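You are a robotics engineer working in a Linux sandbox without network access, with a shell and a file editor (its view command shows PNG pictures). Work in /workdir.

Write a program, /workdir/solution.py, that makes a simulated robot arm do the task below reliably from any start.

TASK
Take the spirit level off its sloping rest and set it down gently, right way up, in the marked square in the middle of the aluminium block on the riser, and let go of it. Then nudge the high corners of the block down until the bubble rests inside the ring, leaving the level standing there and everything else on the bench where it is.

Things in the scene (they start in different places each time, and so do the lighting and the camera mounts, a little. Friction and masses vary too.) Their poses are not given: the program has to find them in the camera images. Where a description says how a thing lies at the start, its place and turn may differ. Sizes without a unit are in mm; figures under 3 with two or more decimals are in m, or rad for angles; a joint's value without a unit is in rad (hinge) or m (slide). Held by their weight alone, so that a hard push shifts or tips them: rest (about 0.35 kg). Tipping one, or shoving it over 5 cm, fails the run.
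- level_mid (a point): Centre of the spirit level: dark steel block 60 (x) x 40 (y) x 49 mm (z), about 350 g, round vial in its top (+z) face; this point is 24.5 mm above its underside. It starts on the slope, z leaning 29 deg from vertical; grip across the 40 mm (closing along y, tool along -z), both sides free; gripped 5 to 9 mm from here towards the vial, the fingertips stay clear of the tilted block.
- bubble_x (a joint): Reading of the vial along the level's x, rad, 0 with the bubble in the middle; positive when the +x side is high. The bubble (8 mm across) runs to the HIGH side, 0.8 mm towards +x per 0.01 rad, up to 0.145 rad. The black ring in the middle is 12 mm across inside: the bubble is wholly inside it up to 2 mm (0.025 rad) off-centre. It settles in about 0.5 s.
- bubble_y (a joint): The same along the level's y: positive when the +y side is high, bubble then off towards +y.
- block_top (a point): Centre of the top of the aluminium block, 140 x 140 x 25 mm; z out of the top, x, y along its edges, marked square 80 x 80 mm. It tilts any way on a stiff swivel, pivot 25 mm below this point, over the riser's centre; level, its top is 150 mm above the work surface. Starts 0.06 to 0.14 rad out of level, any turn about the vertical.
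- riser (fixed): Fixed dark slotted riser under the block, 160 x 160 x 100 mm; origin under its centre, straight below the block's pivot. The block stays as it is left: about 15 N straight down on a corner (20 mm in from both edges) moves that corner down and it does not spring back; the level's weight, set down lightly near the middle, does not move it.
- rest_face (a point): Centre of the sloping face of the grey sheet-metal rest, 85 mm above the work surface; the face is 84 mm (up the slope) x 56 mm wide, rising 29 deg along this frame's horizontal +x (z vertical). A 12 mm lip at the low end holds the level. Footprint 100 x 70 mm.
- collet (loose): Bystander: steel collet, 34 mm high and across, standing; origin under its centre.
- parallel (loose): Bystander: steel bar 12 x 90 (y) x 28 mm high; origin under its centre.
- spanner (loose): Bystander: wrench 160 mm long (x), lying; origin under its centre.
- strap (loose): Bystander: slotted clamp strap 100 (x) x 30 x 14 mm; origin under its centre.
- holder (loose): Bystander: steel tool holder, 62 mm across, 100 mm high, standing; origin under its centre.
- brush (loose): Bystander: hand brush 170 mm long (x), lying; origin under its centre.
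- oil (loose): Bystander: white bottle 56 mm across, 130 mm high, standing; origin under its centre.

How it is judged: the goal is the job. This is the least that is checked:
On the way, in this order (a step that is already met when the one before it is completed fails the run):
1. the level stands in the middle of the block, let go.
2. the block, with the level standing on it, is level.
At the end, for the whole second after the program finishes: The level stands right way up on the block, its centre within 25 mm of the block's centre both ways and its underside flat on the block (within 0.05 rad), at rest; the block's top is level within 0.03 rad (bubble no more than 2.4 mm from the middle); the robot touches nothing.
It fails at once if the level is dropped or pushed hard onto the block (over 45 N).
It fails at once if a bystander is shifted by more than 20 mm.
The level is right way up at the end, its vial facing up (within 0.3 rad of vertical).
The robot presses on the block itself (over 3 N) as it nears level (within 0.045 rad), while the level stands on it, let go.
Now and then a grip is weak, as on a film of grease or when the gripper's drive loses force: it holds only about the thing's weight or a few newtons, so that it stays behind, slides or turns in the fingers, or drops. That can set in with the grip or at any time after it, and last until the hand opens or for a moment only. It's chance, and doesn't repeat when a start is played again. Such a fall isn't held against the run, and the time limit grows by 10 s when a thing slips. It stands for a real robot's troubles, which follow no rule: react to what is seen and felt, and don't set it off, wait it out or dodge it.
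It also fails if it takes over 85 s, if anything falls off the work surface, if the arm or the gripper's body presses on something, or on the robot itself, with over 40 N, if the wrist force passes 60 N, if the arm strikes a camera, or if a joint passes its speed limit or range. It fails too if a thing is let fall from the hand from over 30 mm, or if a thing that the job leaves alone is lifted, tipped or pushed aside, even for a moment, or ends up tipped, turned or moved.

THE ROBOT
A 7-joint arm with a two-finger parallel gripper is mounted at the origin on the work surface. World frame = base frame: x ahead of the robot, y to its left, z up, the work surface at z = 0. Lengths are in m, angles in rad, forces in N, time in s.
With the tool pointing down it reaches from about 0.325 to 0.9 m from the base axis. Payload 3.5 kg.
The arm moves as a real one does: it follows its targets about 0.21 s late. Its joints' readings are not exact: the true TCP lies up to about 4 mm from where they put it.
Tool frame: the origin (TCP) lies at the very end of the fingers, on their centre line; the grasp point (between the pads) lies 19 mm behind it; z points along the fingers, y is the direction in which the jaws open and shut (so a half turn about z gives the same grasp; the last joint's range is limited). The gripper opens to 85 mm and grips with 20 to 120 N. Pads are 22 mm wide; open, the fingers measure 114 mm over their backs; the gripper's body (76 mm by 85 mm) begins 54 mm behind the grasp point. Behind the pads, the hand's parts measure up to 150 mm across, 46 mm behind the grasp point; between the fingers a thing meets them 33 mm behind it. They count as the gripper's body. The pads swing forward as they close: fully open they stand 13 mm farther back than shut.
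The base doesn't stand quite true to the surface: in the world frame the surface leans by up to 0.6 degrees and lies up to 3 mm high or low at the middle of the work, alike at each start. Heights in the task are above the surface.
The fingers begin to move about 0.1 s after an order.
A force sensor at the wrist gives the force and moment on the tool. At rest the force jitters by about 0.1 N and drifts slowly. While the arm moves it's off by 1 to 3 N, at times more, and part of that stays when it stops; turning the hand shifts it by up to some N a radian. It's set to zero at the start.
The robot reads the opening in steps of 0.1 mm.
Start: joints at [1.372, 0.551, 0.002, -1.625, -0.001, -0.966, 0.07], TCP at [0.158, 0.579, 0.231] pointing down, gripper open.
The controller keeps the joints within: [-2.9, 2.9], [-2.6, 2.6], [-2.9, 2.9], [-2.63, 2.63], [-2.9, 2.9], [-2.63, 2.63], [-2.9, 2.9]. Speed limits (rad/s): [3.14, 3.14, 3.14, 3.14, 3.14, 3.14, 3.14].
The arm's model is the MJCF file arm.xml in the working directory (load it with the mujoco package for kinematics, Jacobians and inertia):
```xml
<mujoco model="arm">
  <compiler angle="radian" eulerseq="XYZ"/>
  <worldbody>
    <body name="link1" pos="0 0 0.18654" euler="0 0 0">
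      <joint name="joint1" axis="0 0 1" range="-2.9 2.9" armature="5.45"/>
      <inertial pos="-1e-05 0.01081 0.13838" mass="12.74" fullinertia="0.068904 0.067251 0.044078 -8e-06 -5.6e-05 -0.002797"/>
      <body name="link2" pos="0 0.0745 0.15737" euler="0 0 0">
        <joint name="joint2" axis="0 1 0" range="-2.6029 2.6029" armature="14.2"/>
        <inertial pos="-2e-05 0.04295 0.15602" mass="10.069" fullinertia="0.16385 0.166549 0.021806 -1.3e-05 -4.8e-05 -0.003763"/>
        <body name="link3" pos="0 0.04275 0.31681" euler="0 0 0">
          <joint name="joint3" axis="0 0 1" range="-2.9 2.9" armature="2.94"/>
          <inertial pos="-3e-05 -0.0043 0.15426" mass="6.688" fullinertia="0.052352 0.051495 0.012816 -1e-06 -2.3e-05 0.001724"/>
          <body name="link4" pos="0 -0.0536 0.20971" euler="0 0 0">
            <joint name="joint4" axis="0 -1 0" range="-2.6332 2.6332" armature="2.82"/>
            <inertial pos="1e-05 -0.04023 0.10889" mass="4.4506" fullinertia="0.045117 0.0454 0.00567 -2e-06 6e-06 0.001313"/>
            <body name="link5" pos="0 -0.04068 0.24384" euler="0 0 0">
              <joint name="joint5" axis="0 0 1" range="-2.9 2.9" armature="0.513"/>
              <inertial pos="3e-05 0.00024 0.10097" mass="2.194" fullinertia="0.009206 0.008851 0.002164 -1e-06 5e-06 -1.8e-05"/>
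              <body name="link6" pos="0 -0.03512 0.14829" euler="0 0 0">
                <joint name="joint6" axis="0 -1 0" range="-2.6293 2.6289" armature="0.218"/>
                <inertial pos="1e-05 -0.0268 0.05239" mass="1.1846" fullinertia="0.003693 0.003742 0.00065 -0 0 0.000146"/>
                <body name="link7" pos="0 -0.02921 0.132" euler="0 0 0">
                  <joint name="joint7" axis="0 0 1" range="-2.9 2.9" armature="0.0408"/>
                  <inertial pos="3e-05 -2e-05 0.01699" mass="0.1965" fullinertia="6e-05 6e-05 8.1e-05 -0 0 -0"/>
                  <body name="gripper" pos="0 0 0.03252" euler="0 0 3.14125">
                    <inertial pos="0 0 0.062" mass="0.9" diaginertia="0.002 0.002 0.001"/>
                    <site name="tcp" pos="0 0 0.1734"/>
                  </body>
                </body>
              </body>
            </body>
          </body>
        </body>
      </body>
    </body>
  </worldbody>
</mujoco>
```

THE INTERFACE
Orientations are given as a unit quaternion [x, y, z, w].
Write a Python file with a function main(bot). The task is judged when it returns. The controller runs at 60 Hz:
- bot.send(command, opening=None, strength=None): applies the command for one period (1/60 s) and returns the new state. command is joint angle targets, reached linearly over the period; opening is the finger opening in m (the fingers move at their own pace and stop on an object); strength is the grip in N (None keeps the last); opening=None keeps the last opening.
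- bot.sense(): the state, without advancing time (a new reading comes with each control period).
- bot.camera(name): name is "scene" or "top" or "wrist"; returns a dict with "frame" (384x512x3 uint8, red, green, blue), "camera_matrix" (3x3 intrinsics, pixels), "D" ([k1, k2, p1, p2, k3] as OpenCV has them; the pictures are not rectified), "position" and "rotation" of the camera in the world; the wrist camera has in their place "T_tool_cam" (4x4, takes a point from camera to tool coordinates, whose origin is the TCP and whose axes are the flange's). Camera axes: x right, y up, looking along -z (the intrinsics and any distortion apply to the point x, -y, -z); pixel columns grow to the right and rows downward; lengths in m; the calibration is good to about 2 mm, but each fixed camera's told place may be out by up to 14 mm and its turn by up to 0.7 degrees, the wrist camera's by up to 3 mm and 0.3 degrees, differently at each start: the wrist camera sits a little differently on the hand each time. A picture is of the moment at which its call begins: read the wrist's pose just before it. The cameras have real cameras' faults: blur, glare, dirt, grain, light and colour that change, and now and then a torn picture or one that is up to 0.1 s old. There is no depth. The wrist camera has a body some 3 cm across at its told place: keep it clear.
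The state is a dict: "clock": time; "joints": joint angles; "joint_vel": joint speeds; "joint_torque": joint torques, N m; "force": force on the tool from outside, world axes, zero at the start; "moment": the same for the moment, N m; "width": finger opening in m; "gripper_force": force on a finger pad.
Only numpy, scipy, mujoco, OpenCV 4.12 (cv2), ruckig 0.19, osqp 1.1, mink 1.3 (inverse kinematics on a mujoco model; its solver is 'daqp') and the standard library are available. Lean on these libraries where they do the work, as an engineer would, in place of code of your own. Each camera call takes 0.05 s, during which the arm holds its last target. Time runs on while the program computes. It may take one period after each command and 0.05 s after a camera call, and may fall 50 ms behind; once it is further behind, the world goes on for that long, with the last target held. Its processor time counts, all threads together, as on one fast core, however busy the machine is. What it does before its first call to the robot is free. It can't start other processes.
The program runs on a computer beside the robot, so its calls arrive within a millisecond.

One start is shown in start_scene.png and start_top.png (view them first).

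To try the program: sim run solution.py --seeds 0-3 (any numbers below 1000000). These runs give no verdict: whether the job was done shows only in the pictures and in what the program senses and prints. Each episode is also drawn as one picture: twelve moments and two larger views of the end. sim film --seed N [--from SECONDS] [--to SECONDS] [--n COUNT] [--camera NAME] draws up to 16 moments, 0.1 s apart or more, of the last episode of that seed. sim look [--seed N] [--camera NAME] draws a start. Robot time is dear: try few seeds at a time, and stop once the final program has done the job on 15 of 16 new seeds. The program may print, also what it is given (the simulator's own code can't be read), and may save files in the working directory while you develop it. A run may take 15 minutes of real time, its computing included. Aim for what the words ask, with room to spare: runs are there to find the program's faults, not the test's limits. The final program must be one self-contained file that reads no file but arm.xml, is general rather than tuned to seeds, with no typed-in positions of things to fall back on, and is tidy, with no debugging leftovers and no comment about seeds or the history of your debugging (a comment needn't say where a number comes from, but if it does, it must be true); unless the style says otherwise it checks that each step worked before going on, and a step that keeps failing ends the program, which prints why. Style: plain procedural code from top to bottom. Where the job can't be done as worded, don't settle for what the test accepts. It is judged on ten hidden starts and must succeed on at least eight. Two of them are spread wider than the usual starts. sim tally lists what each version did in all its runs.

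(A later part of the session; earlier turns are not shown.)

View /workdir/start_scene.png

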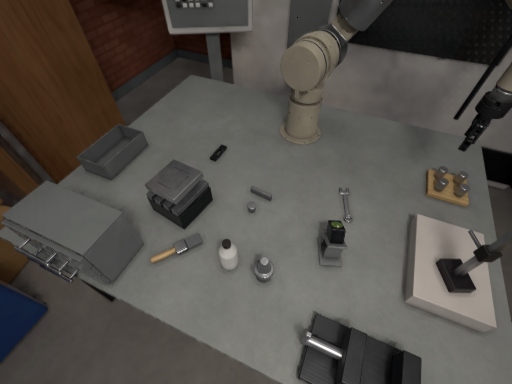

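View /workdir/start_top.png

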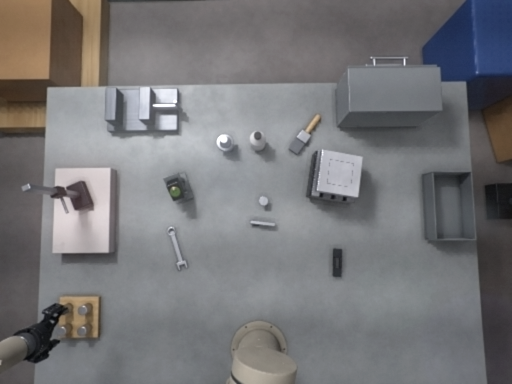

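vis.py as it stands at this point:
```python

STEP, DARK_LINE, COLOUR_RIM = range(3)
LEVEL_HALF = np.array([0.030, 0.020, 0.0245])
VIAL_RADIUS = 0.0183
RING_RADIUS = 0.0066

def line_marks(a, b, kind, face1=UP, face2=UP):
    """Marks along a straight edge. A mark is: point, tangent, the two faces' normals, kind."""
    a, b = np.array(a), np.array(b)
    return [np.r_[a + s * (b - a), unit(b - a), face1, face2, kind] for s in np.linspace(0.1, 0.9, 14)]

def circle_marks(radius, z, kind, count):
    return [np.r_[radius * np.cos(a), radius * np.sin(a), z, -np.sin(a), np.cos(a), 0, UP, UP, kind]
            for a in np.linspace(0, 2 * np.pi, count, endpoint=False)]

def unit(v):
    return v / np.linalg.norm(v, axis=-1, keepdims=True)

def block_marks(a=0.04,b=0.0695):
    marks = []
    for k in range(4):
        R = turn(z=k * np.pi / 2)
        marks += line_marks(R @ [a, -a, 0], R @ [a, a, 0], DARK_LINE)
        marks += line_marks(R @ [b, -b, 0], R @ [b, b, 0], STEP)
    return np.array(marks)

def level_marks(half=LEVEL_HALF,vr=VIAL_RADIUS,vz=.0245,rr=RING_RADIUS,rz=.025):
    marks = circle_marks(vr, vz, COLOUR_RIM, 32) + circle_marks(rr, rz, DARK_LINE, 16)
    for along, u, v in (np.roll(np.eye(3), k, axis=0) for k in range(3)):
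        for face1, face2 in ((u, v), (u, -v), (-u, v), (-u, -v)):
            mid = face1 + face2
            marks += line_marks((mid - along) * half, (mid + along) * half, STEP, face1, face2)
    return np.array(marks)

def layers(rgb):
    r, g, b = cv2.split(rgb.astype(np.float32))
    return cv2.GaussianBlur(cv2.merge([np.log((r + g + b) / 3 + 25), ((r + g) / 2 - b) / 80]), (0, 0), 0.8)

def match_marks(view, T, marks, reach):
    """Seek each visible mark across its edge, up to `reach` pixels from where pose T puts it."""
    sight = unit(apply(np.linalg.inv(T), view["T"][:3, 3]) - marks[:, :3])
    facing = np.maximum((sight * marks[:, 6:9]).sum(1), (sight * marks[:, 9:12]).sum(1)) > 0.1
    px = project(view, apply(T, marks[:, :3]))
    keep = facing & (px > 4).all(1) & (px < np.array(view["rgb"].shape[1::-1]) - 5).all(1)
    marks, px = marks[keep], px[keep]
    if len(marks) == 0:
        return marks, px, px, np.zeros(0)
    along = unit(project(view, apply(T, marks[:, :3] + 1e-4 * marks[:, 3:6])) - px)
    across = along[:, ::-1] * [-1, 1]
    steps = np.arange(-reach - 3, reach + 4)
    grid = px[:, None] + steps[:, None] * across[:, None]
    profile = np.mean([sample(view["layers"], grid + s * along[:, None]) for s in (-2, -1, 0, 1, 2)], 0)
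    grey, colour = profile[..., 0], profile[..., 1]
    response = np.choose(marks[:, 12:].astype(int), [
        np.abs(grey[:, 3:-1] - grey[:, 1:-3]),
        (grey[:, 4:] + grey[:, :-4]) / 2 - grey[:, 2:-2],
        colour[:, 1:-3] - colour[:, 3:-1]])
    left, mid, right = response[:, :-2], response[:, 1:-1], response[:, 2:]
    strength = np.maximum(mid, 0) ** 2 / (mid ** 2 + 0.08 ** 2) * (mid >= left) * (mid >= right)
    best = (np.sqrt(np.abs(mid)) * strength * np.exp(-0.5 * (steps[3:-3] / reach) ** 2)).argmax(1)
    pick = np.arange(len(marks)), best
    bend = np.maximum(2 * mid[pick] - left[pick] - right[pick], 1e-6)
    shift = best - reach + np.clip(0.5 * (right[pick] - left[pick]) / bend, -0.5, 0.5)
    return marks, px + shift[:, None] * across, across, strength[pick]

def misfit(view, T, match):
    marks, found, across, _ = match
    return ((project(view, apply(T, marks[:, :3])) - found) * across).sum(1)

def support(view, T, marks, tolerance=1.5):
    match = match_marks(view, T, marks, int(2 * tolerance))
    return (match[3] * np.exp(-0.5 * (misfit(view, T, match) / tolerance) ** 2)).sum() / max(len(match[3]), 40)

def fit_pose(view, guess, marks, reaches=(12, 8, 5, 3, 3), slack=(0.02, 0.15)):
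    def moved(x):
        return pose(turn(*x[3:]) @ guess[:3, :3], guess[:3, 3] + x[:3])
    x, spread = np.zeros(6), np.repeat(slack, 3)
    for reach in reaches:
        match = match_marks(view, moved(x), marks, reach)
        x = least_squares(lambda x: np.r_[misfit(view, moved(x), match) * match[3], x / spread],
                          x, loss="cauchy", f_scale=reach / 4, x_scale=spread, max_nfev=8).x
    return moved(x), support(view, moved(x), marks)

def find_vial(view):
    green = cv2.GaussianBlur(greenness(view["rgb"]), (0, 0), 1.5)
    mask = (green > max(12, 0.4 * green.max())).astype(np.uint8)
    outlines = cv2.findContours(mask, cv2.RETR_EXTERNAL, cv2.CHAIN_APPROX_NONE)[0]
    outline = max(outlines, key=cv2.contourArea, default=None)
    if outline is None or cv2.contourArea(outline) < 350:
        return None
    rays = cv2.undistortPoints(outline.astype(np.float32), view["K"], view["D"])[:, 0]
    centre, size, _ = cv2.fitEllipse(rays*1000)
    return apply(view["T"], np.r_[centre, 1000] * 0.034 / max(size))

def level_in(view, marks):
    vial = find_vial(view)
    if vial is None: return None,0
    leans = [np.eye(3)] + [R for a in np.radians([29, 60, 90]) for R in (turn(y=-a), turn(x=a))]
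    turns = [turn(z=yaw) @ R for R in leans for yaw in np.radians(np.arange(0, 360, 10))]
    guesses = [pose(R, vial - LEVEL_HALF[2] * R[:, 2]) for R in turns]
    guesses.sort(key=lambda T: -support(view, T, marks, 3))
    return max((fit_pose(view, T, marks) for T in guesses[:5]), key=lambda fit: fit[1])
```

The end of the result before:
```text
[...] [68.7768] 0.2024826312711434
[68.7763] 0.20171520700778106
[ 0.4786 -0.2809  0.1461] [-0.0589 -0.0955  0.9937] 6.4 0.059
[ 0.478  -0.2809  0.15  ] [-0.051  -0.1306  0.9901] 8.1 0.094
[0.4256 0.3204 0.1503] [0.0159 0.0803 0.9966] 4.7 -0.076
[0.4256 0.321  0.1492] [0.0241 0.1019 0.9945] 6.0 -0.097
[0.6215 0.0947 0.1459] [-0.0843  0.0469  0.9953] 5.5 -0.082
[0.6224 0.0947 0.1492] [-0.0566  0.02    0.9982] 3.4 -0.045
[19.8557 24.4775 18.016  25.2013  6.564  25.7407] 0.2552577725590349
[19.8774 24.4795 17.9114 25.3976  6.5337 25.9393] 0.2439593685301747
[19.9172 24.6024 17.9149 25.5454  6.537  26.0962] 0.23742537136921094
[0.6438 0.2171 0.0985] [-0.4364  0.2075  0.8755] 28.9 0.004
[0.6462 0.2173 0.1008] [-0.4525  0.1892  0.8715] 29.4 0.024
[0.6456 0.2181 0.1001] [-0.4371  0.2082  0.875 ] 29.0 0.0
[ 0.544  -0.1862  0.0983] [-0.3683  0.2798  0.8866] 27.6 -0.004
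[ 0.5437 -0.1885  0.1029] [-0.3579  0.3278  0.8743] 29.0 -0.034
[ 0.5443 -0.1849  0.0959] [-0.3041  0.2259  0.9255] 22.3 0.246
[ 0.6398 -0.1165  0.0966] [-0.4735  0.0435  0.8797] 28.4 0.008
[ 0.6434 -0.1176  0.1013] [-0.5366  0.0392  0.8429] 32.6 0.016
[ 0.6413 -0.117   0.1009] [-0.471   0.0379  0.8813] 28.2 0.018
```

```bash
cd /workdir; cat > t4.py <<'E'
exec(open('base.py').read()+open('vis.py').read().replace('0.1, 0.9, 14','0.06,0.94,30'))
import pickle,glob,time
np.set_printoptions(precision=4,suppress=True,linewidth=200)
O=[pickle.load(open(f,'rb')) for f in sorted(glob.glob('d/p1_*'))]
BM=block_marks(.04,.0688); LN=BM[BM[:,12]==1]; ED=BM[BM[:,12]==0]; I=[]
def joint(V,g,M):
    def mv(x,i): return pose(turn(*x[3:6])@g[:3,:3],g[:3,3]+x[:3]+x[6+3*i:9+3*i])
    x=np.zeros(12)
    for r in (5,3,3):
        m=[match_marks(v,mv(x,i),M,r) for i,v in enumerate(V)]
        s=least_squares(lambda x:np.concatenate([misfit(v,mv(x,i),m[i])*m[i][3] for i,v in enumerate(V)]+[x[6:]/.002]),x,loss='cauchy',f_scale=.7,x_scale='jac');x=s.x
    return mv(x,0),np.median(abs(s.fun))
for o in O:
    for v in o['B']:
        v['layers']=layers(v['rgb'])
        G=[pose(turn(z=o['b'][1]),o['b'][0]+[x,y,0]) for x in np.arange(-.03,.031,.006) for y in np.arange(-.03,.031,.006)]
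        G.sort(key=lambda T:-support(v,T,BM,4))
        T0,s=max((fit_pose(v,g,BM) for g in G[:4]),key=lambda f:f[1])
        for n,M in (('all',BM),('edge',ED),('line',LN)):
            T,s=fit_pose(v,T0,M,(4,3,3)); print(n,T[:3,3],T[:3,2],round(s,2),np.std(misfit(v,T,match_marks(v,T,M,3))))
        im=cv2.resize(v['rgb'][...,::-1],None,fx=2,fy=2,interpolation=cv2.INTER_CUBIC)
        for p in project(v,apply(T,BM[::2,:3])): cv2.circle(im,tuple(np.rint(p*2+.5).astype(int).tolist()),1,(0,0,255),-1)
        I.append(im[:640,230:870])
    T,r=joint(o['B'],T,LN);print('JOINT',T[:3,3],T[:3,2],r)
cv2.imwrite('m.png',np.vstack([np.hstack(I[::2]),np.hstack(I[1::2])]))
E
python t4.py
```

View /workdir/m.png

```text
all [ 0.4786 -0.2809  0.146 ] [-0.0583 -0.0956  0.9937] 0.9 0.5577395399238633
edge [ 0.4787 -0.2805  0.1451] [-0.0443 -0.0887  0.9951] 0.88 0.6164234345090042
line [ 0.4784 -0.281   0.1461] [-0.0589 -0.1097  0.9922] 0.98 0.01013564436533742
all [ 0.478  -0.281   0.1498] [-0.0533 -0.1307  0.99  ] 0.86 0.39848063318539556
edge [ 0.4779 -0.2809  0.1505] [-0.049  -0.1333  0.9899] 0.79 0.466167381023602
line [ 0.4786 -0.2813  0.1477] [-0.0627 -0.1147  0.9914] 0.97 0.018320436742628364
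JOINT [ 0.4784 -0.2811  0.1462] [-0.0607 -0.1115  0.9919] 0.02301624375926281
all [0.4256 0.3204 0.1502] [0.0162 0.0813 0.9966] 0.92 0.5394716992168516
edge [0.4252 0.3209 0.1493] [0.0094 0.116  0.9932] 0.91 0.611533672500592
line [0.4256 0.3201 0.1499] [0.025  0.0945 0.9952] 0.98 0.02224464840701927
all [0.4257 0.321  0.149 ] [0.0227 0.1007 0.9947] 0.84 0.42171702705781744
edge [0.4257 0.321  0.1483] [0.0198 0.0996 0.9948] 0.73 0.4809893512519323
line [0.4257 0.321  0.1491] [0.0279 0.091  0.9955] 0.97 0.015018812384080791
JOINT [0.4256 0.3201 0.1498] [0.0276 0.094  0.9952] 0.020481429800896053
all [0.6215 0.0946 0.1458] [-0.0841  0.0457  0.9954] 0.93 0.440741921114324
edge [0.6217 0.0942 0.1457] [-0.0831  0.0354  0.9959] 0.91 0.49861247550746374
line [0.6217 0.0948 0.1464] [-0.076   0.0413  0.9963] 0.98 0.01958698129278655
all [0.6225 0.0947 0.149 ] [-0.0589  0.0221  0.998 ] 0.92 0.4718989910060056
edge [0.6222 0.0952 0.148 ] [-0.0794  0.0412  0.996 ] 0.91 0.4235046827107065
line [0.623  0.0947 0.1482] [-0.0757  0.0356  0.9965] 0.98 0.016898769857609672
JOINT [0.6217 0.0948 0.1467] [-0.0788  0.0418  0.996 ] 0.021552052874253824
```

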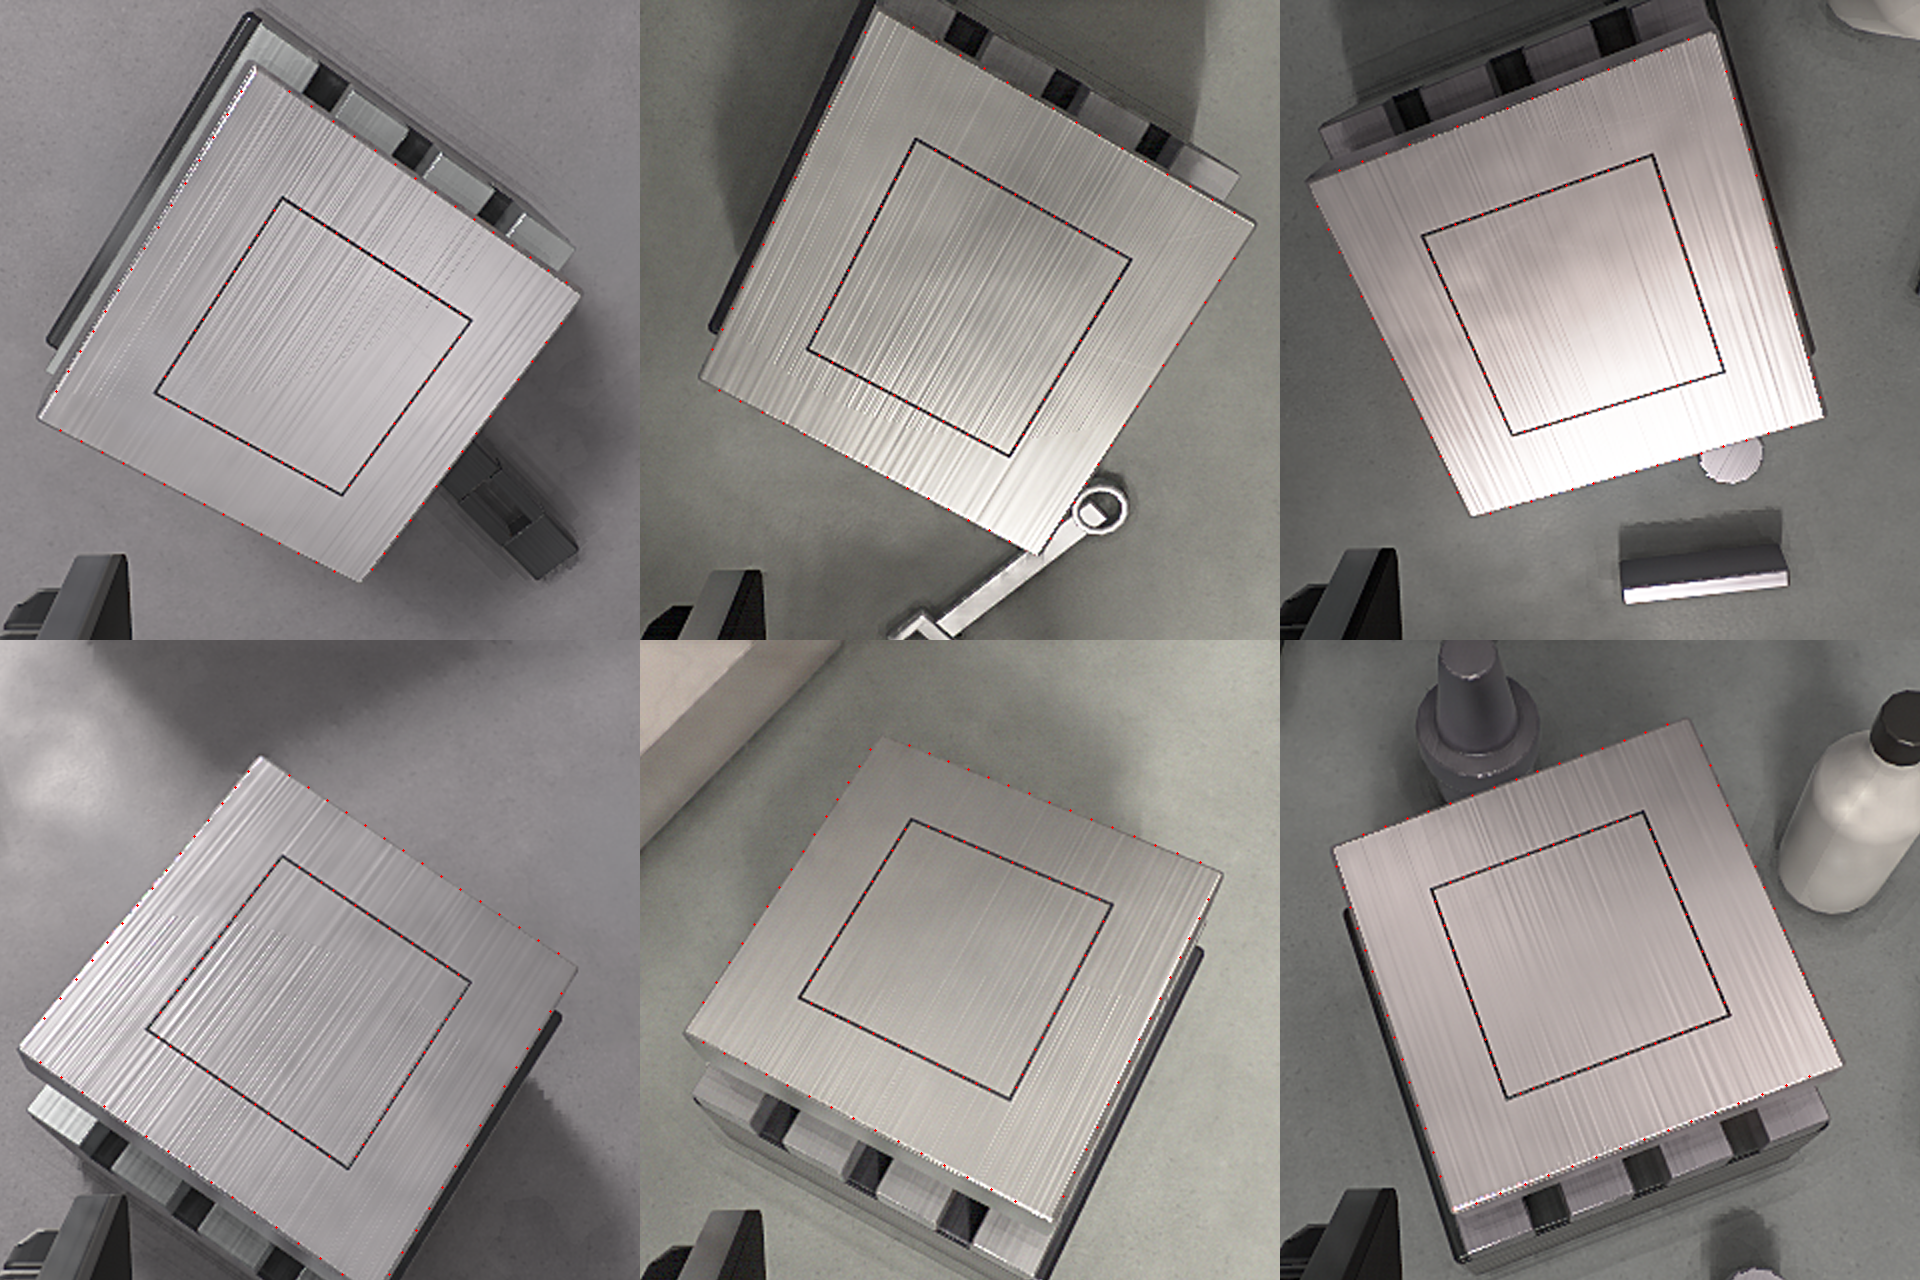

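```bash
cd /workdir; cat > solution.py <<'E'
"""Stand the spirit level on the swivelling block, then press the block level by its corners.

Poses are 4x4 matrices in the world frame unless said otherwise; units are m, rad, N and s.
"""
import cv2
import mujoco
import numpy as np
from scipy.interpolate import CubicSpline
from scipy.optimize import least_squares
from scipy.spatial.transform import Rotation

cv2.setNumThreads(1)

# The robot
MODEL = mujoco.MjModel.from_xml_path("arm.xml")
DATA = mujoco.MjData(MODEL)
PERIOD = 1 / 60
JOINT_RANGE = np.array([2.9, 2.6, 2.9, 2.63, 2.9, 2.63, 2.9]) - 0.05
JOINT_SPEED = np.array([1.4, 1.4, 1.4, 1.6, 1.8, 1.8, 2.3])
MAX_SPIN = 2.72                 # of the hand about its axis, from facing away from the base
PAD_DEPTH = 0.019               # grasp point behind the TCP
GRIP_FORCE = 70
TRAVEL_HEIGHT = 0.24            # the fingertips clear the level standing on the block
COMMAND = np.zeros(7)           # the joint targets sent last

# The things
LEVEL_HALF = np.array([0.030, 0.020, 0.0245])
VIAL_RADIUS = 0.0163
VIAL_HEIGHT = 0.0255            # above the level's centre
RING_RADIUS = 0.0066
BUBBLE_RADIUS = 0.0036
BUBBLE_TRAVEL = 0.08            # m per rad
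REST_SLOPE = np.radians(29)
REST_VIAL_HEIGHT = 0.125
BLOCK_HEIGHT = 0.150
PIVOT_DEPTH = 0.025
SQUARE_HALF = 0.040
CORNER_RADIUS = 0.072           # from the block's centre to where a corner is pressed
LEVEL_ENOUGH = 0.010            # the ring allows 0.025

UP = np.array([0.0, 0.0, 1.0])
CELL = 0.003                    # pixel size of the plan views of the bench
STEP, DARK_LINE, GREEN_EDGE = range(3)


# ---------------------------------------------------------------- geometry

def pose(R, p=(0, 0, 0)):
    T = np.eye(4)
    T[:3, :3], T[:3, 3] = R, p
    return T


def turn(x=0.0, y=0.0, z=0.0):
    """Rotation matrix of a rotation vector."""
    return cv2.Rodrigues(np.array([x, y, z], float))[0]


def turn_between(A, B):
    """Rotation vector that takes orientation A to B."""
    return Rotation.from_matrix(B[:3, :3] @ A[:3, :3].T).as_rotvec()


def apply(T, points):
    return np.asarray(points) @ T[:3, :3].T + T[:3, 3]


def shifted(T, offset):
    return pose(T[:3, :3], T[:3, 3] + offset)


def unit(v):
    return v / np.linalg.norm(v, axis=-1, keepdims=True)


def bearing(v):
    return np.arctan2(v[1], v[0])


def wrap(angle, period=2 * np.pi):
    return (angle + period / 2) % period - period / 2


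def lean_to(axis):
    """Horizontal rotation vector that takes the vertical to a unit axis."""
    return np.cross(UP, axis) / np.sinc(np.arccos(np.clip(axis[2], -1, 1)) / np.pi)


def pointing_down(yaw):
    return turn(z=yaw) @ np.diag([1.0, -1.0, -1.0])


def lean_and_spin(tool):
    """The tool's lean from pointing down, and its turn from facing away from the base."""
    lean = lean_to(-tool[:3, 2])
    return lean, wrap(bearing(turn(*-lean) @ tool[:3, 0]) - bearing(tool[:3, 3]))


# ---------------------------------------------------------------- motion

def tool_pose(joints):
    DATA.qpos[:] = joints
    mujoco.mj_kinematics(MODEL, DATA)
    return pose(DATA.site_xmat[0].reshape(3, 3), DATA.site_xpos[0])


def solve_joints(tool, near):
    """Joints close to `near` that give the tool pose, or None."""
    joints, J = near.copy(), np.zeros((6, 7))
    for _ in range(30):
        now = tool_pose(joints)
        error = np.r_[tool[:3, 3] - now[:3, 3], turn_between(now, tool)]
        if np.abs(error).max() < 1e-6:
            return joints if (np.abs(joints) < JOINT_RANGE).all() else None
        mujoco.mj_comPos(MODEL, DATA)
        mujoco.mj_jacSite(MODEL, DATA, J[:3], J[3:], 0)
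        joints += J.T @ np.linalg.solve(J @ J.T + 1e-5 * np.eye(6), error)
    return None


def plan(joints, goal):
    """Joint waypoints that take the TCP straight to the goal, or None if the arm cannot follow."""
    start = tool_pose(joints)
    a, b = (np.hstack([T[:3, 3], *lean_and_spin(T)]) for T in (start, goal))
    length = np.linalg.norm((b - a)[:3]) + 0.2 * np.linalg.norm((b - a)[3:])
    count = int(length / 0.008) + 2
    unwind = np.exp(-12 * length / count * np.array([0, 0, 1, 0, 1, 0, 0]))  # keeps the elbow up
    path = [joints.copy()]
    for x in np.linspace(a, b, count + 1)[1:]:
        tool = pose(turn(*x[3:6]) @ pointing_down(bearing(x) + x[6]), x[:3])
        joints = solve_joints(tool, path[-1] * unwind)
        if joints is None or np.abs(joints - path[-1]).max() > 0.4:
            return None
        path.append(joints)
    return np.array(path)


def reachable(*goals):
    path = [COMMAND]
    for goal in goals:
        path = plan(path[-1], goal)
        if path is None:
            return False
    return True


def send(bot, joints):
    COMMAND[:] = joints
    return bot.send(COMMAND.copy())


def hold(bot, seconds):
    """Stand still; returns the force on the tool at the end."""
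    forces = [send(bot, COMMAND)["force"] for _ in range(round(seconds / PERIOD))]
    return np.mean(forces[-6:], axis=0)


def move(bot, goal, speed=0.5):
    """Minimum-jerk straight move, timed to keep within the TCP and joint speeds."""
    path = plan(COMMAND, goal)
    if path is None:
        raise RuntimeError(f"the arm cannot reach {goal[:3, 3].round(3)}")
    distance = np.linalg.norm(goal[:3, 3] - tool_pose(COMMAND)[:3, 3])
    joint_time = (np.abs(np.diff(path, axis=0)) * (len(path) - 1) / JOINT_SPEED).max()
    flat_out = max(distance / speed, joint_time)
    duration = max(1.875 * flat_out, 1.5 * np.sqrt(flat_out), 0.15)
    spline = CubicSpline(np.linspace(0, 1, len(path)), path)
    for s in np.linspace(0, 1, int(duration / PERIOD) + 2)[1:]:
        send(bot, spline(s ** 3 * (10 - 15 * s + 6 * s * s)))


def overhead(tool):
    return shifted(tool, UP * max(TRAVEL_HEIGHT - tool[2, 3], 0))


def travel(bot, goal):
    """Go up, across and down to the goal."""
    for waypoint in (overhead(tool_pose(COMMAND)), overhead(goal), goal):
        if not np.allclose(waypoint, tool_pose(COMMAND), atol=1e-4):
            move(bot, waypoint)


def creep(bot, offset, speed, limit, zero):
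    """Move by `offset` until a force of `limit` opposes it; returns whether one did."""
    start, direction = tool_pose(COMMAND), unit(offset)
    over = 0
    for s in np.linspace(0, 1, int(np.linalg.norm(offset) / speed / PERIOD) + 2)[1:]:
        joints = solve_joints(shifted(start, s * offset), COMMAND)
        if joints is None:
            raise RuntimeError("the arm came to the end of its range")
        state = send(bot, joints)
        over = over + 1 if (zero - state["force"]) @ direction > limit else 0
        if over == 2:
            # The arm trails its targets: take them back to where it has got to.
            reached = (tool_pose(state["joints"]) - start)[:3, 3] @ direction
            back = solve_joints(shifted(start, reached * direction), COMMAND)
            send(bot, state["joints"] if back is None else back)
            return True
    return False


def set_fingers(bot, opening):
    """Drive the fingers until they stop; returns their opening."""
    widths = []
    for _ in range(150):
        widths.append(bot.send(COMMAND.copy(), opening, GRIP_FORCE)["width"])
        if len(widths) > 20 and np.ptp(widths[-8:]) < 0.00025:
            break
    return widths[-1]


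# ---------------------------------------------------------------- pictures

def take_view(bot, name):
    """Median of three pictures from a camera at rest, with its pose (x right, y down, z ahead)."""
    tool = tool_pose(bot.sense()["joints"])
    shots = [bot.camera(name) for _ in range(3)]
    a, b, c = (shot["frame"] for shot in shots)
    rgb = np.maximum(np.minimum(a, b), np.minimum(np.maximum(a, b), c)).astype(np.float32)
    shot = shots[0]
    if name == "wrist":
        T = tool @ shot["T_tool_cam"]
    else:
        T = pose(Rotation.from_quat(shot["rotation"]).as_matrix(), shot["position"])
    return {"rgb": rgb, "layers": edge_layers(rgb), "K": shot["camera_matrix"], "D": shot["D"],
            "T": T @ np.diag([1.0, -1.0, -1.0, 1.0]), "tool": tool}


def edge_layers(rgb):
    """Brightness and green-against-red, both logarithmic so that the lighting matters little."""
    r, g, b = cv2.split(cv2.GaussianBlur(rgb, (0, 0), 0.8) + 25)
    return cv2.merge([np.log(r + g + b), 2 * np.log(g / r)])


def greenness(rgb):
    """High on the vial's yellow-green, low on grey, wood and brass."""
    grey = np.median(rgb[::4, ::4].reshape(-1, 3), axis=0) + 1
    r, g, b = cv2.split(rgb * (grey.mean() / grey))
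    return np.minimum(g - b, 3 * (g - r) + 0.5 * (g - b))


def project(view, points):
    local = (points - view["T"][:3, 3]) @ view["T"][:3, :3]
    xy = local[..., :2] / np.maximum(local[..., 2:], 1e-3)
    r2 = (xy ** 2).sum(-1, keepdims=True)
    k1, k2, _, _, k3 = view["D"]
    return xy * (1 + r2 * (k1 + r2 * (k2 + r2 * k3))) * np.diag(view["K"])[:2] + view["K"][:2, 2]


def sample(image, pixels):
    return cv2.remap(image, pixels.astype(np.float32), None, cv2.INTER_LINEAR,
                     borderMode=cv2.BORDER_REPLICATE)


def peak(score):
    return np.unravel_index(score.argmax(), score.shape)


# ---------------------------------------------------------------- rough places, from the fixed cameras

def plan_view(view, height):
    """The picture laid on a horizontal plane over the arm's reach, and each pixel's place."""
    x, y = np.meshgrid(np.arange(0.2, 0.92, CELL), np.arange(-0.56, 0.56, CELL), indexing="ij")
    grid = np.stack([x, y, np.full_like(x, height)], -1)
    return sample(view["rgb"], project(view, grid)), grid


def spot_block(view):
    """Rough pose of the block: the best plain, bright square of its size."""
    rgb, grid = plan_view(view, BLOCK_HEIGHT)
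    slope = np.stack(np.gradient(cv2.GaussianBlur(np.log(rgb.mean(2) + 10), (0, 0), 1)), -1)
    slope /= np.linalg.norm(slope, axis=2, keepdims=True) + 0.02
    clutter = cv2.blur(np.linalg.norm(slope, axis=2), (29, 29))
    (rows, columns), margin = clutter.shape, 36
    yaws, scores = np.radians(np.arange(0, 90, 2)), []
    for yaw in yaws:
        sides = []
        for quarter in range(4):
            out, along = turn(z=yaw + quarter * np.pi / 2)[:2, :2].T.astype(np.float32)
            fall = -slope @ out
            edge = np.pad(np.maximum(fall, -0.3 * fall) - 0.5 * np.abs(slope @ along), margin)
            side = 0.07 * out + np.outer(np.linspace(-0.06, 0.06, 12), along)
            cells = np.rint(side / CELL).astype(int) + margin
            sides.append(sum(edge[i:i + rows, j:j + columns] for i, j in cells) / len(cells))
        scores.append(np.mean(sides, 0) + 0.5 * np.min(sides, 0) - clutter)
    k, i, j = peak(np.array(scores))
    return pose(turn(z=yaws[k]), grid[i, j])


def spot_vial(view):
    """Rough place of the vial on the rest: the greenest spot."""
    rgb, grid = plan_view(view, REST_VIAL_HEIGHT)
    green = greenness(cv2.GaussianBlur(rgb, (0, 0), 2))
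    return grid[peak(green - np.maximum(cv2.blur(green, (31, 31)), 0))]


def spot_fallen(before, after):
    """Rough place of the level on the bench: the spot that has turned darker or greener."""
    score = 0
    for old_view, new_view in zip(before, after):
        (old, grid), (new, _) = plan_view(old_view, 0.035), plan_view(new_view, 0.035)
        change = np.log((old.mean(2) + 20) / (new.mean(2) + 20)) + (greenness(new) - greenness(old)) / 60
        change = np.clip(change - np.median(change), 0, 0.6)
        score = score + cv2.blur(change, (15, 15)) - cv2.blur(change, (45, 45))
    return grid[peak(score)]


# ---------------------------------------------------------------- exact poses, from the wrist camera
# A thing is modelled by marks on its edges. Each is a row: point, tangent, the normals of the
# two faces that meet there, and the kind of edge.

def line_marks(a, b, kind, count, faces=(UP, UP)):
    return [np.hstack([a + s * (b - a), unit(b - a), *faces, kind])
            for s in np.linspace(0.08, 0.92, count)]


def circle_marks(radius, height, kind, count):
    return [np.r_[radius * np.cos(a), radius * np.sin(a), height, -np.sin(a), np.cos(a), 0, UP, UP, kind]
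            for a in np.linspace(0, 2 * np.pi, count, endpoint=False)]


def square_marks():
    corners = SQUARE_HALF * np.array([[1, 1, 0], [-1, 1, 0], [-1, -1, 0], [1, -1, 0]])
    return np.vstack([line_marks(corners[k - 1], corners[k], DARK_LINE, 24) for k in range(4)])


def vial_marks():
    return np.array(circle_marks(VIAL_RADIUS, VIAL_HEIGHT, GREEN_EDGE, 40)
                    + circle_marks(RING_RADIUS, VIAL_HEIGHT + 0.0005, DARK_LINE, 20))


def level_marks():
    marks = [vial_marks()]
    for k in range(3):
        along, u, v = np.roll(np.eye(3), k, axis=0)
        for faces in ((u, v), (u, -v), (-u, v), (-u, -v)):
            ends = (sum(faces) + np.array([-along, along])) * (LEVEL_HALF - 0.0003)  # chamfered
            marks.append(line_marks(*ends, STEP, 14, faces))
    return np.vstack(marks)


def match_marks(view, T, marks, reach):
    """Seek each visible mark across its edge, up to `reach` pixels from where pose T puts it.

    Returns those marks, the pixels found, the directions searched and each find's clearness (0..1).
    """
    sight = unit((view["T"][:3, 3] - T[:3, 3]) @ T[:3, :3] - marks[:, :3])
    facing = np.maximum((sight * marks[:, 6:9]).sum(1), (sight * marks[:, 9:12]).sum(1)) > 0.1
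    pixels = project(view, apply(T, marks[:, :3]))
    seen = facing & ((pixels > 4) & (pixels < np.array(view["rgb"].shape[1::-1]) - 5)).all(1)
    marks, pixels = marks[seen], pixels[seen]
    if not seen.any():
        return marks, pixels, pixels, np.zeros(0)
    along = unit(project(view, apply(T, marks[:, :3] + 1e-4 * marks[:, 3:6])) - pixels)
    across = along[:, ::-1] * [-1, 1]
    steps = np.arange(-reach - 3, reach + 4)
    grid = pixels[:, None] + steps[:, None] * across[:, None]
    profile = np.mean([sample(view["layers"], grid + s * along[:, None]) for s in (-1.5, 0, 1.5)], 0)
    grey, green = profile[..., 0], profile[..., 1]
    response = np.choose(marks[:, 12:].astype(int), [
        np.abs(grey[:, 3:-1] - grey[:, 1:-3]),
        (grey[:, 4:] + grey[:, :-4]) / 2 - grey[:, 2:-2],
        green[:, 1:-3] - green[:, 3:-1]])
    left, mid, right = response[:, :-2], response[:, 1:-1], response[:, 2:]
    clearness = np.maximum(mid, 0) ** 2 / (mid ** 2 + 0.08 ** 2) * (mid >= left) * (mid >= right)
    best = (np.sqrt(np.abs(mid)) * clearness * np.exp(-0.5 * (steps[3:-3] / reach) ** 2)).argmax(1)
    at = np.arange(len(marks)), best
    bend = np.maximum(2 * mid[at] - left[at] - right[at], 1e-6)
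    shift = best - reach + np.clip(0.5 * (right[at] - left[at]) / bend, -0.5, 0.5)
    return marks, pixels + shift[:, None] * across, across, clearness[at]


def misfit(view, T, match):
    marks, found, across, _ = match
    return ((project(view, apply(T, marks[:, :3])) - found) * across).sum(1)


def support(view, T, marks, tolerance):
    """Share of the visible marks that lie on an edge of their kind, within `tolerance` pixels."""
    match = match_marks(view, T, marks, int(2 * tolerance))
    agreement = match[3] * np.exp(-0.5 * (misfit(view, T, match) / tolerance) ** 2)
    return agreement.sum() / max(len(agreement), len(marks) / 4)


def refine_pose(view, guess, marks, turn_slack):
    """Pull a guessed pose onto the edges; a small `turn_slack` trusts the guessed orientation."""
    def moved(x):
        return pose(turn(*x[3:]) @ guess[:3, :3], guess[:3, 3] + x[:3])

    def residuals(x, match):
        weight = match[3] * np.where(match[0][:, 12] == STEP, 0.6, 1.2)
        return np.r_[misfit(view, moved(x), match) * weight, x / slack]

    x, slack = np.zeros(6), np.r_[np.full(3, 0.02), np.ones(3) * turn_slack]
    for reach in (12, 8, 5, 3, 3):
        match = match_marks(view, moved(x), marks, reach)
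        x = least_squares(residuals, x, args=(match,), loss="cauchy", f_scale=reach / 4,
                          x_scale=slack, max_nfev=6).x
    return moved(x)


def best_pose(view, guesses, marks, turn_slack=0.15):
    """Refine the most promising guesses; None unless the picture bears one of them out."""
    guesses = sorted(guesses, key=lambda T: -support(view, T, marks, 4))[:6]
    fits = [refine_pose(view, T, marks, turn_slack) for T in guesses]
    scores = [support(view, T, marks, 1.5) for T in fits]
    return fits[np.argmax(scores)] if max(scores) > 0.45 else None


def see_vial(view):
    """Centre of the vial from the place and size of its green disc, or None."""
    green = cv2.GaussianBlur(greenness(view["rgb"]), (0, 0), 1.5)
    mask = (green > max(10, 0.35 * green.max())).astype(np.uint8)
    outlines, _ = cv2.findContours(mask, cv2.RETR_EXTERNAL, cv2.CHAIN_APPROX_NONE)
    outline = max(outlines, key=cv2.contourArea, default=None)
    if outline is None or cv2.contourArea(outline) < 300:
        return None
    rays = 1000 * cv2.undistortPoints(outline.astype(np.float32), view["K"], view["D"])
    centre, size, _ = cv2.fitEllipse(rays)
    return apply(view["T"], np.r_[centre, 1000] * 2 * VIAL_RADIUS / max(size))


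def see_level(view):
    """Pose of the level, however it lies, provided that its vial shows; else None."""
    vial = see_vial(view)
    if vial is None:
        return None
    leans = [np.eye(3)] + [R for a in (REST_SLOPE, 1.05, np.pi / 2) for R in (turn(y=-a), turn(x=a))]
    turns = [turn(z=yaw) @ R for R in leans for yaw in np.radians(np.arange(0, 360, 10))]
    level = best_pose(view, [pose(R, vial - VIAL_HEIGHT * R[:, 2]) for R in turns], level_marks())
    if level is None:
        return None
    # Lying flat on the rest's slope is a more exact lean than a picture can give.
    on_rest = turn(z=bearing(-level[:3, 2])) @ turn(y=-REST_SLOPE)
    if np.abs(np.diag(on_rest.T @ level[:3, :3])).min() > np.cos(0.12):
        level = refine_pose(view, pose(on_rest, level[:3, 3]), level_marks(), np.array([0.003, 0.003, 0.3]))
    return level


def see_level_in_hand(view, grip):
    """Pose of the level in the tool frame, allowing for a slide or turn between the pads; or None."""
    for slides, turns in (([-0.002, 0, 0.002], [0]),
                          (np.linspace(-0.024, 0.024, 13), np.linspace(-0.6, 0.6, 9))):
        guesses = [view["tool"] @ pose(turn(y=a) @ grip[:3, :3], grip[:3, 3] + [x, 0, z])
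                   for x in slides for z in slides if z > -0.005 for a in turns]
        level = best_pose(view, guesses, level_marks())
        if level is not None:
            return np.linalg.inv(view["tool"]) @ level
    return None


def see_bubble(view, level):
    """The vial's reading as a horizontal vector that points uphill (rad), or None."""
    offsets = np.linspace(-0.006, 0.006, 9)
    level = best_pose(view, [shifted(level, [x, y, 0]) for x in offsets for y in offsets],
                      vial_marks(), turn_slack=0.01)
    if level is None:
        return None
    cell = 0.0001
    ticks = np.arange(-VIAL_RADIUS, VIAL_RADIUS, cell)
    x, y = np.meshgrid(ticks, ticks, indexing="ij")
    face = np.stack([x, y, np.full_like(x, VIAL_HEIGHT + 0.0005)], -1)
    blue = sample(view["rgb"], project(view, apply(level, face)))[..., 2]
    inside = np.hypot(x, y) < VIAL_RADIUS - 0.0005
    liquid, white = np.percentile(blue[inside], [50, 98.5])
    pale = np.clip((blue - liquid) / max(0.5 * (white - liquid), 8), 0, 1) * inside
    radius = np.hypot(*np.mgrid[-50:51, -50:51]) * cell
    disc, collar = radius < BUBBLE_RADIUS, (radius >= BUBBLE_RADIUS) & (radius < 0.005)
    score = cv2.filter2D(pale, -1, disc / disc.sum() - collar / collar.sum(), borderType=cv2.BORDER_CONSTANT)
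    if score.max() < 0.35:
        return None
    return level[:2, :2] @ face[peak(score)][:2] / BUBBLE_TRAVEL


# ---------------------------------------------------------------- finding the things

def look_at(bot, mount, point, distance, lean, spin=0.0):
    """Wrist view of a point, the camera leaning from overhead by `lean` (outwards, to the left)."""
    for share in (1, 0.7, 0.4):
        towards_camera = turn(z=bearing(point)) @ unit(np.r_[np.tan(lean), 1])
        R = pointing_down(bearing(point) + spin)
        camera_axis = unit(mount[:3, :3] @ [0, -0.06, 1])  # aims a little above the fingers
        R = turn(*share * np.cross(R @ camera_axis, towards_camera)) @ R
        tool = pose(R, point - R @ (mount[:3, 3] - distance * camera_axis))
        tool = shifted(tool, R @ camera_axis * max(TRAVEL_HEIGHT - 0.03 - tool[2, 3], 0) / (R @ camera_axis)[2])
        if reachable(overhead(tool_pose(COMMAND)), overhead(tool), tool):
            break
    travel(bot, tool)
    hold(bot, 0.55)
    return take_view(bot, "wrist")


def find_block(bot, mount, fixed_views):
    """Pose of the block's top, from its marked square."""
    offsets = np.linspace(-0.035, 0.035, 15)
    for fixed_view in fixed_views:
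        rough = spot_block(fixed_view)
        guesses = [shifted(rough, [x, y, 0]) for x in offsets for y in offsets]
        for lean in ((0.35, 0), (0, 0.3)):
            block = best_pose(look_at(bot, mount, rough[:3, 3], 0.29, lean), guesses, square_marks())
            if block is not None and abs(block[2, 3] - BLOCK_HEIGHT) < 0.015 and block[2, 2] > np.cos(0.2):
                return block
    raise RuntimeError("the block's marked square was not found")


def find_level_near(bot, mount, point, leans):
    """Look round a point until the level is seen; None if it is not."""
    for lean in leans:
        level = see_level(look_at(bot, mount, point, 0.23, lean))
        if level is not None and np.linalg.norm(level[:3, 3] - point) > 0.05:
            level = see_level(look_at(bot, mount, level[:3, 3], 0.23, lean))
        if level is not None:
            return level
    return None


def find_level(bot, mount, expected, home, first_views):
    """Pose of the level: where it is expected, or else wherever the fixed cameras show it."""
    level = find_level_near(bot, mount, expected, [(0.2, 0), (-0.2, 0)])
    if level is not None:
        return level
    travel(bot, overhead(home))
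    hold(bot, 0.3)
    views = [take_view(bot, name) for name in ("top", "scene")]
    for point in (spot_fallen(first_views, views), spot_vial(views[1])):
        level = find_level_near(bot, mount, point, [(0.5, 0), (0, 0.5), (-0.45, 0), (0, -0.5)])
        if level is not None:
            return level
    raise RuntimeError("the level's vial was not found")


# ---------------------------------------------------------------- moving the level

def seat_for(block, grip):
    """Tool pose that stands the held level square in the middle of the block, the hand facing out."""
    seats = [block @ pose(turn(z=k * np.pi / 2), LEVEL_HALF * UP) @ np.linalg.inv(grip) for k in range(4)]
    seats.sort(key=lambda tool: abs(lean_and_spin(tool)[1]))
    return next((tool for tool in seats if reachable(overhead(tool), tool)), seats[0])


def hand_hits(tool, opening, boxes):
    """Whether the hand's outline enters one of the boxes, each a pose and its half sizes."""
    finger = opening / 2 + 0.015
    sections = np.array([[0.011, finger, 0], [0.016, finger + 0.005, -0.035], [0.02, 0.072, -0.065],
                         [0.038, 0.05, -0.08], [0.04, 0.045, -0.17]])
    sections = np.linspace(sections[:-1], sections[1:], 4).reshape(-1, 3)
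    outline = np.vstack([sections * [x, y, 1] for x in (-1, 0, 1) for y in (-1, 1)])
    return any((np.abs(apply(np.linalg.inv(T) @ tool, outline)) < half).all(1).any() for T, half in boxes)


def choose_grasp(level, obstacles):
    """Tool pose and width for gripping the level: across its narrow side and square on, if it can."""
    options = []
    for quarter in range(4):
        width = 2 * LEVEL_HALF[1 - quarter % 2]
        for pitch in np.radians([0, -15, 15, -30, 30, -45, 45]):
            R = pointing_down(quarter * np.pi / 2) @ turn(y=pitch)
            tool = level @ pose(R, R[:, 2] * (PAD_DEPTH - 0.007 - 0.005 * abs(pitch)))
            if abs(tool[2, 1]) < 0.45 and tool[2, 2] < -0.62:
                lean, spin = lean_and_spin(tool)
                cost = (2 * abs(pitch) + 0.3 * abs(spin) + 0.5 * np.linalg.norm(lean) + quarter % 2
                        + 10 * hand_hits(tool, width + 0.024, obstacles))
                options.append((cost, tool, width))
    for _, tool, width in sorted(options, key=lambda option: option[0]):
        if reachable(overhead(tool_pose(COMMAND)), overhead(tool), tool):
            return tool, width
    raise RuntimeError("the level lies where the hand cannot grip it")


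def let_go(bot, width):
    """Open the fingers and draw them up clear of the level."""
    if set_fingers(bot, width + 0.024) < width + 0.01:
        raise RuntimeError("the fingers do not open")
    move(bot, shifted(tool_pose(COMMAND), 0.05 * UP), speed=0.2)
    bot.send(COMMAND.copy(), 0.085)


def check_grip(bot, grip, width):
    """The level's present pose in the tool frame, or None if it is no longer held."""
    hold(bot, 0.4)
    if abs(bot.sense()["width"] - width) > 0.006:
        return None
    return see_level_in_hand(take_view(bot, "wrist"), grip)


def pick_up(bot, level, grasp, width):
    """Grip the level and lift it a little. Returns its pose in the tool frame, or None to retry."""
    bot.send(COMMAND.copy(), width + 0.024, GRIP_FORCE)
    travel(bot, shifted(grasp, 0.055 * UP))
    if creep(bot, -0.055 * UP, 0.04, 8, hold(bot, 0.4)):
        print("The fingers met something on the way down.")
        return None
    hold(bot, 0.3)
    if abs(set_fingers(bot, 0.0) - width) > 0.006:
        print("The fingers did not close on the level's sides.")
        return None
    planned = np.linalg.inv(grasp) @ level
    move(bot, shifted(grasp, 0.015 * UP), speed=0.06)
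    grip = check_grip(bot, planned, width)
    if grip is None or np.linalg.norm((grip - planned)[[0, 2], 3]) > 0.006:
        print("The level slipped as it was lifted.")
        creep(bot, -0.015 * UP, 0.01, 5, hold(bot, 0.1))
        return None
    return grip


def set_on_block(bot, block, grip, width):
    """Carry the level over and lower it until the block bears it. Returns where to look for it."""
    seat = seat_for(block, grip)
    above, here = shifted(seat, 0.04 * UP), tool_pose(COMMAND)
    upright = turn(*-lean_to((here @ grip)[:3, 2])) @ here[:3, :3]
    if here[2, 3] < above[2, 3] - 0.04:
        move(bot, shifted(here, 0.02 * UP), speed=0.2)
    move(bot, pose(upright, np.r_[here[:2, 3], above[2, 3]]), speed=0.3)
    if bot.sense()["width"] < width - 0.006:
        print("The level dropped out of the fingers.")
        return here[:3, 3]
    move(bot, above)
    move(bot, shifted(seat, 0.025 * UP))
    grip = check_grip(bot, grip, width)
    if grip is not None:
        move(bot, shifted(seat_for(block, grip), 0.006 * UP), speed=0.06)
    elif bot.sense()["width"] < width - 0.006:
        print("The level dropped out of the fingers.")
        return seat[:3, 3]
    if not creep(bot, -0.03 * UP, 0.004, 3.5, hold(bot, 0.5)):
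        raise RuntimeError("the block was not felt under the level")
    hold(bot, 0.2)
    return apply(block, 2 * LEVEL_HALF * UP)


def stands_in_square(level, block):
    on_block = np.linalg.inv(block) @ level
    return on_block[2, 2] > np.cos(0.15) and np.abs(on_block[:3, 3] - LEVEL_HALF * UP).max() < 0.01


# ---------------------------------------------------------------- levelling the block

def uphill_of(block):
    return -block[:2, 2] / block[2, 2]


def swivelled(block, uphill):
    """The block's pose once it has swivelled about its pivot to the given slope."""
    normal = unit(np.r_[-uphill, 1])
    R = turn(*np.cross(block[:3, 2], normal)) @ block[:3, :3]
    return pose(R, block[:3, 3] + PIVOT_DEPTH * (normal - block[:3, 2]))


def press_pose(block, angle):
    """Fingertips on the block at `angle` about its centre, turned so that the camera sees the vial."""
    point = apply(block, CORNER_RADIUS * np.array([np.cos(angle), np.sin(angle), 0]))
    spin = wrap(bearing(block[:3, 3] - point) - bearing(point) - 0.17) - 0.15
    return pose(pointing_down(bearing(point) + np.clip(spin, -MAX_SPIN, MAX_SPIN)), point)


def level_block(bot, mount, block, level):
    on_block = pose(np.eye(3), apply(np.linalg.inv(block), apply(level, VIAL_HEIGHT * UP)) - VIAL_HEIGHT * UP)
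    bot.send(COMMAND.copy(), 0.0)
    a = bearing(np.r_[uphill_of(block), 0] @ block[:3, :3])
    corner = a - wrap(a - np.pi / 4, np.pi / 2)
    for n, off in enumerate((0, 0.2, -0.2)):
        tool = press_pose(block, corner + off)
        (move if n else travel)(bot, shifted(tool, 0.006 * UP))
        zero = hold(bot, 0.5)
        creep(bot, -0.02 * UP, 0.005, 3, zero)
        for k in range(4):
            f = hold(bot, 0.6)
            u = see_bubble(take_view(bot, "wrist"), block @ on_block)
            if u is not None:
                block = swivelled(block, u)
            print(round(bot.sense()["clock"], 2), np.degrees(corner + off).round(), (np.r_[uphill_of(block), 0] @ block[:3, :3])[:2].round(4), u is None,
                  (f - zero).round(1), ((tool_pose(bot.sense()["joints"]) - tool)[2, 3] * 1e3).round(2), ((tool_pose(COMMAND) - tool)[2, 3] * 1e3).round(2))
            if k < 3:
                creep(bot, -0.0012 * UP, 0.004, 32, zero)
        move(bot, shifted(tool_pose(COMMAND), 0.008 * UP))


# ---------------------------------------------------------------- the job

def do_job(bot):
    COMMAND[:] = bot.sense()["joints"]
    home = tool_pose(COMMAND)
    mount = bot.camera("wrist")["T_tool_cam"]
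    first_views = [take_view(bot, name) for name in ("top", "scene")]

    block = find_block(bot, mount, first_views)
    level = find_level(bot, mount, spot_vial(first_views[0]), home, first_views)
    obstacles = [(pose(turn(z=bearing(block[:, 0])), block[:3, 3] * [1, 1, 0]), [0.083, 0.083, 0.145]),
                 (pose(turn(z=bearing(level[:, 0])), level[:3, 3] * [1, 1, 0]), [0.07, 0.038, 0.07])]

    for _ in range(4):
        grasp, width = choose_grasp(level, obstacles)
        grip = pick_up(bot, level, grasp, width)
        expected = level[:3, 3] if grip is None else set_on_block(bot, block, grip, width)
        let_go(bot, width)
        level = find_level(bot, mount, expected, home, first_views)
        if stands_in_square(level, block):
            break
    else:
        raise RuntimeError("four tries did not get the level into the marked square")

    level_block(bot, mount, block, level)


def main(bot):
    try:
        do_job(bot)
    except RuntimeError as trouble:
        print(f"Stopped: {trouble}.")
E
cat > harness.py <<'E'

import pickle as _pk
np.set_printoptions(precision=4,suppress=True,linewidth=200)
_V=[];_S=[];_B=[None];_F=[]
def _fmt(r):
    if isinstance(r,np.ndarray) and r.shape==(4,4): return f"p{r[:3,3]} z{r[:3,2]} x{r[:3,0].round(2)}"
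    if isinstance(r,tuple): return ' '.join(_fmt(x) for x in r)
    return str(r)
def _wrap(n):
    f=globals()[n]
    def g(*a,**k):
        r=f(*a,**k); print(f"[{_B[0].sense()['clock']:.1f}] {n}: {_fmt(r)}", _F[-1][3] if n[:3] in('see','fin') and _F else ''); return r
    globals()[n]=g
for _n in ('find_block','see_level','see_level_in_hand','stands_in_square','spot_fallen','see_bubble'): _wrap(_n)
_tv=take_view
def take_view(bot,name):
    v=_tv(bot,name); v['i']=len(_V); v['t']=bot.sense()['clock']; _V.append(v); return v
_bp=best_pose
def best_pose(view,g,marks,*a,**k):
    T=_bp(view,g,marks,*a,**k); _F.append((view['i'],T,marks,None if T is None else round(float(support(view,T,marks,1.5)),2),g[len(g)//2])); return T
_sd=send
def send(bot,j):
    s=_sd(bot,j); _S.append((COMMAND.copy(),s)); return s
_main=main
def main(bot):
    _B[0]=bot
    try: _main(bot)
    finally:
        n='d/r_%d.pkl'%(abs(_V[0]['T'][0,3]*1e6)%1e5); print(n)
        _pk.dump(dict(V=[{**v,'rgb':v['rgb'].astype(np.uint8),'layers':None} for v in _V],S=_S,F=_F),open(n,'wb'))
E
cat > show.py <<'E'
import sys,pickle
from solution import *
I=[]
for n in sys.argv[1:]:
    o=pickle.load(open(f'd/r_{n}.pkl','rb'))
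    for v in o['V'][2:]:
        im=v['rgb'][...,::-1].copy()
        for i,T,m,s,_ in o['F']:
            if i==v['i'] and T is not None:
                v['layers']=edge_layers(v['rgb'].astype(np.float32))
                for p in project(v,apply(T,match_marks(v,T,m,3)[0][:,:3])): cv2.circle(im,tuple(np.rint(p).astype(int).tolist()),1,(0,0,255),-1)
        cv2.putText(im,f"{n} #{v['i']} {v['t']:.1f}",(5,20),0,.6,(0,255,255),2); I.append(im)
I=I[:20]
while len(I)%4: I.append(I[0]*0)
cv2.imwrite('m.png',np.vstack([np.hstack(I[i:i+4]) for i in range(0,len(I),4)]))
E
cat > t5.py <<'E'
from solution import *
import solution as S, pickle,glob,time
np.set_printoptions(precision=4,suppress=True,linewidth=200)
O=[pickle.load(open(f,'rb')) for f in sorted(glob.glob('d/p1_*'))]
for o in O:
    for v in o['L']:
        v['rgb']=v['rgb'].astype(np.float32);v['layers']=edge_layers(v['rgb']);t=time.time()
        T=see_level(v); m=match_marks(v,T,level_marks(),3); e=misfit(v,T,m)
        print(T[:3,3],T[:3,2],round(support(v,T,level_marks(),1.5),2),see_vial(v)-apply(T,UP*VIAL_HEIGHT),[np.median(e[m[0][:,12]==k]).round(2).item() for k in (1,2)],m[3][m[0][:,12]==2].mean(),round(time.time()-t,2),np.linalg.solve(T[:2,:2],see_bubble(v,T)))
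E
python t5.py
```

```text
[0.644  0.217  0.0999] [-0.437   0.2085  0.875 ] 0.91 [-0.002  -0.0007 -0.01  ] [0.04, -0.23] 0.9829415 0.33 [ 0.1491 -0.0012]
[0.6456 0.2168 0.102 ] [-0.4364  0.2101  0.8749] 0.73 [ 0.0021  0.0006 -0.0069] [0.04, -0.19] 0.98360586 0.3 [ 0.1501 -0.0013]
[0.6453 0.2176 0.1018] [-0.4248  0.2071  0.8813] 0.77 [ 0.001   0.0015 -0.0044] [0.07, -0.24] 0.98243886 0.31 [ 0.1488 -0.0025]
[ 0.5439 -0.1864  0.0991] [-0.371   0.2945  0.8807] 0.91 [-0.0016  0.0008 -0.0086] [0.12, -0.04] 0.98099387 0.27 [ 0.1451 -0.0038]
[ 0.5449 -0.1877  0.1012] [-0.3849  0.2948  0.8746] 0.92 [ 0.0033 -0.001  -0.0105] [0.13, 0.11] 0.9830986 0.28 [ 0.1463 -0.0037]
[ 0.5447 -0.1853  0.0965] [-0.3246  0.2442  0.9138] 0.5 [ 0.0099  0.0038 -0.0229] [0.07, -0.0] 0.9810187 0.28 [0.0993 0.1044]
[ 0.6398 -0.1166  0.0962] [-0.4819  0.0504  0.8748] 0.91 [-0.0006  0.0002 -0.0024] [0.12, 0.08] 0.96447784 0.26 [ 0.1478 -0.0012]
[ 0.6431 -0.1182  0.0975] [-0.4824  0.0536  0.8743] 0.86 [ 0.0048 -0.0009 -0.0154] [-0.04, 0.19] 0.92665446 0.3 [ 0.1475 -0.0013]
[ 0.6418 -0.1171  0.1004] [-0.4802  0.0536  0.8755] 0.85 [ 0.009   0.0051 -0.0228] [0.08, 0.08] 0.9784487 0.31 [0.1463 0.0012]
```

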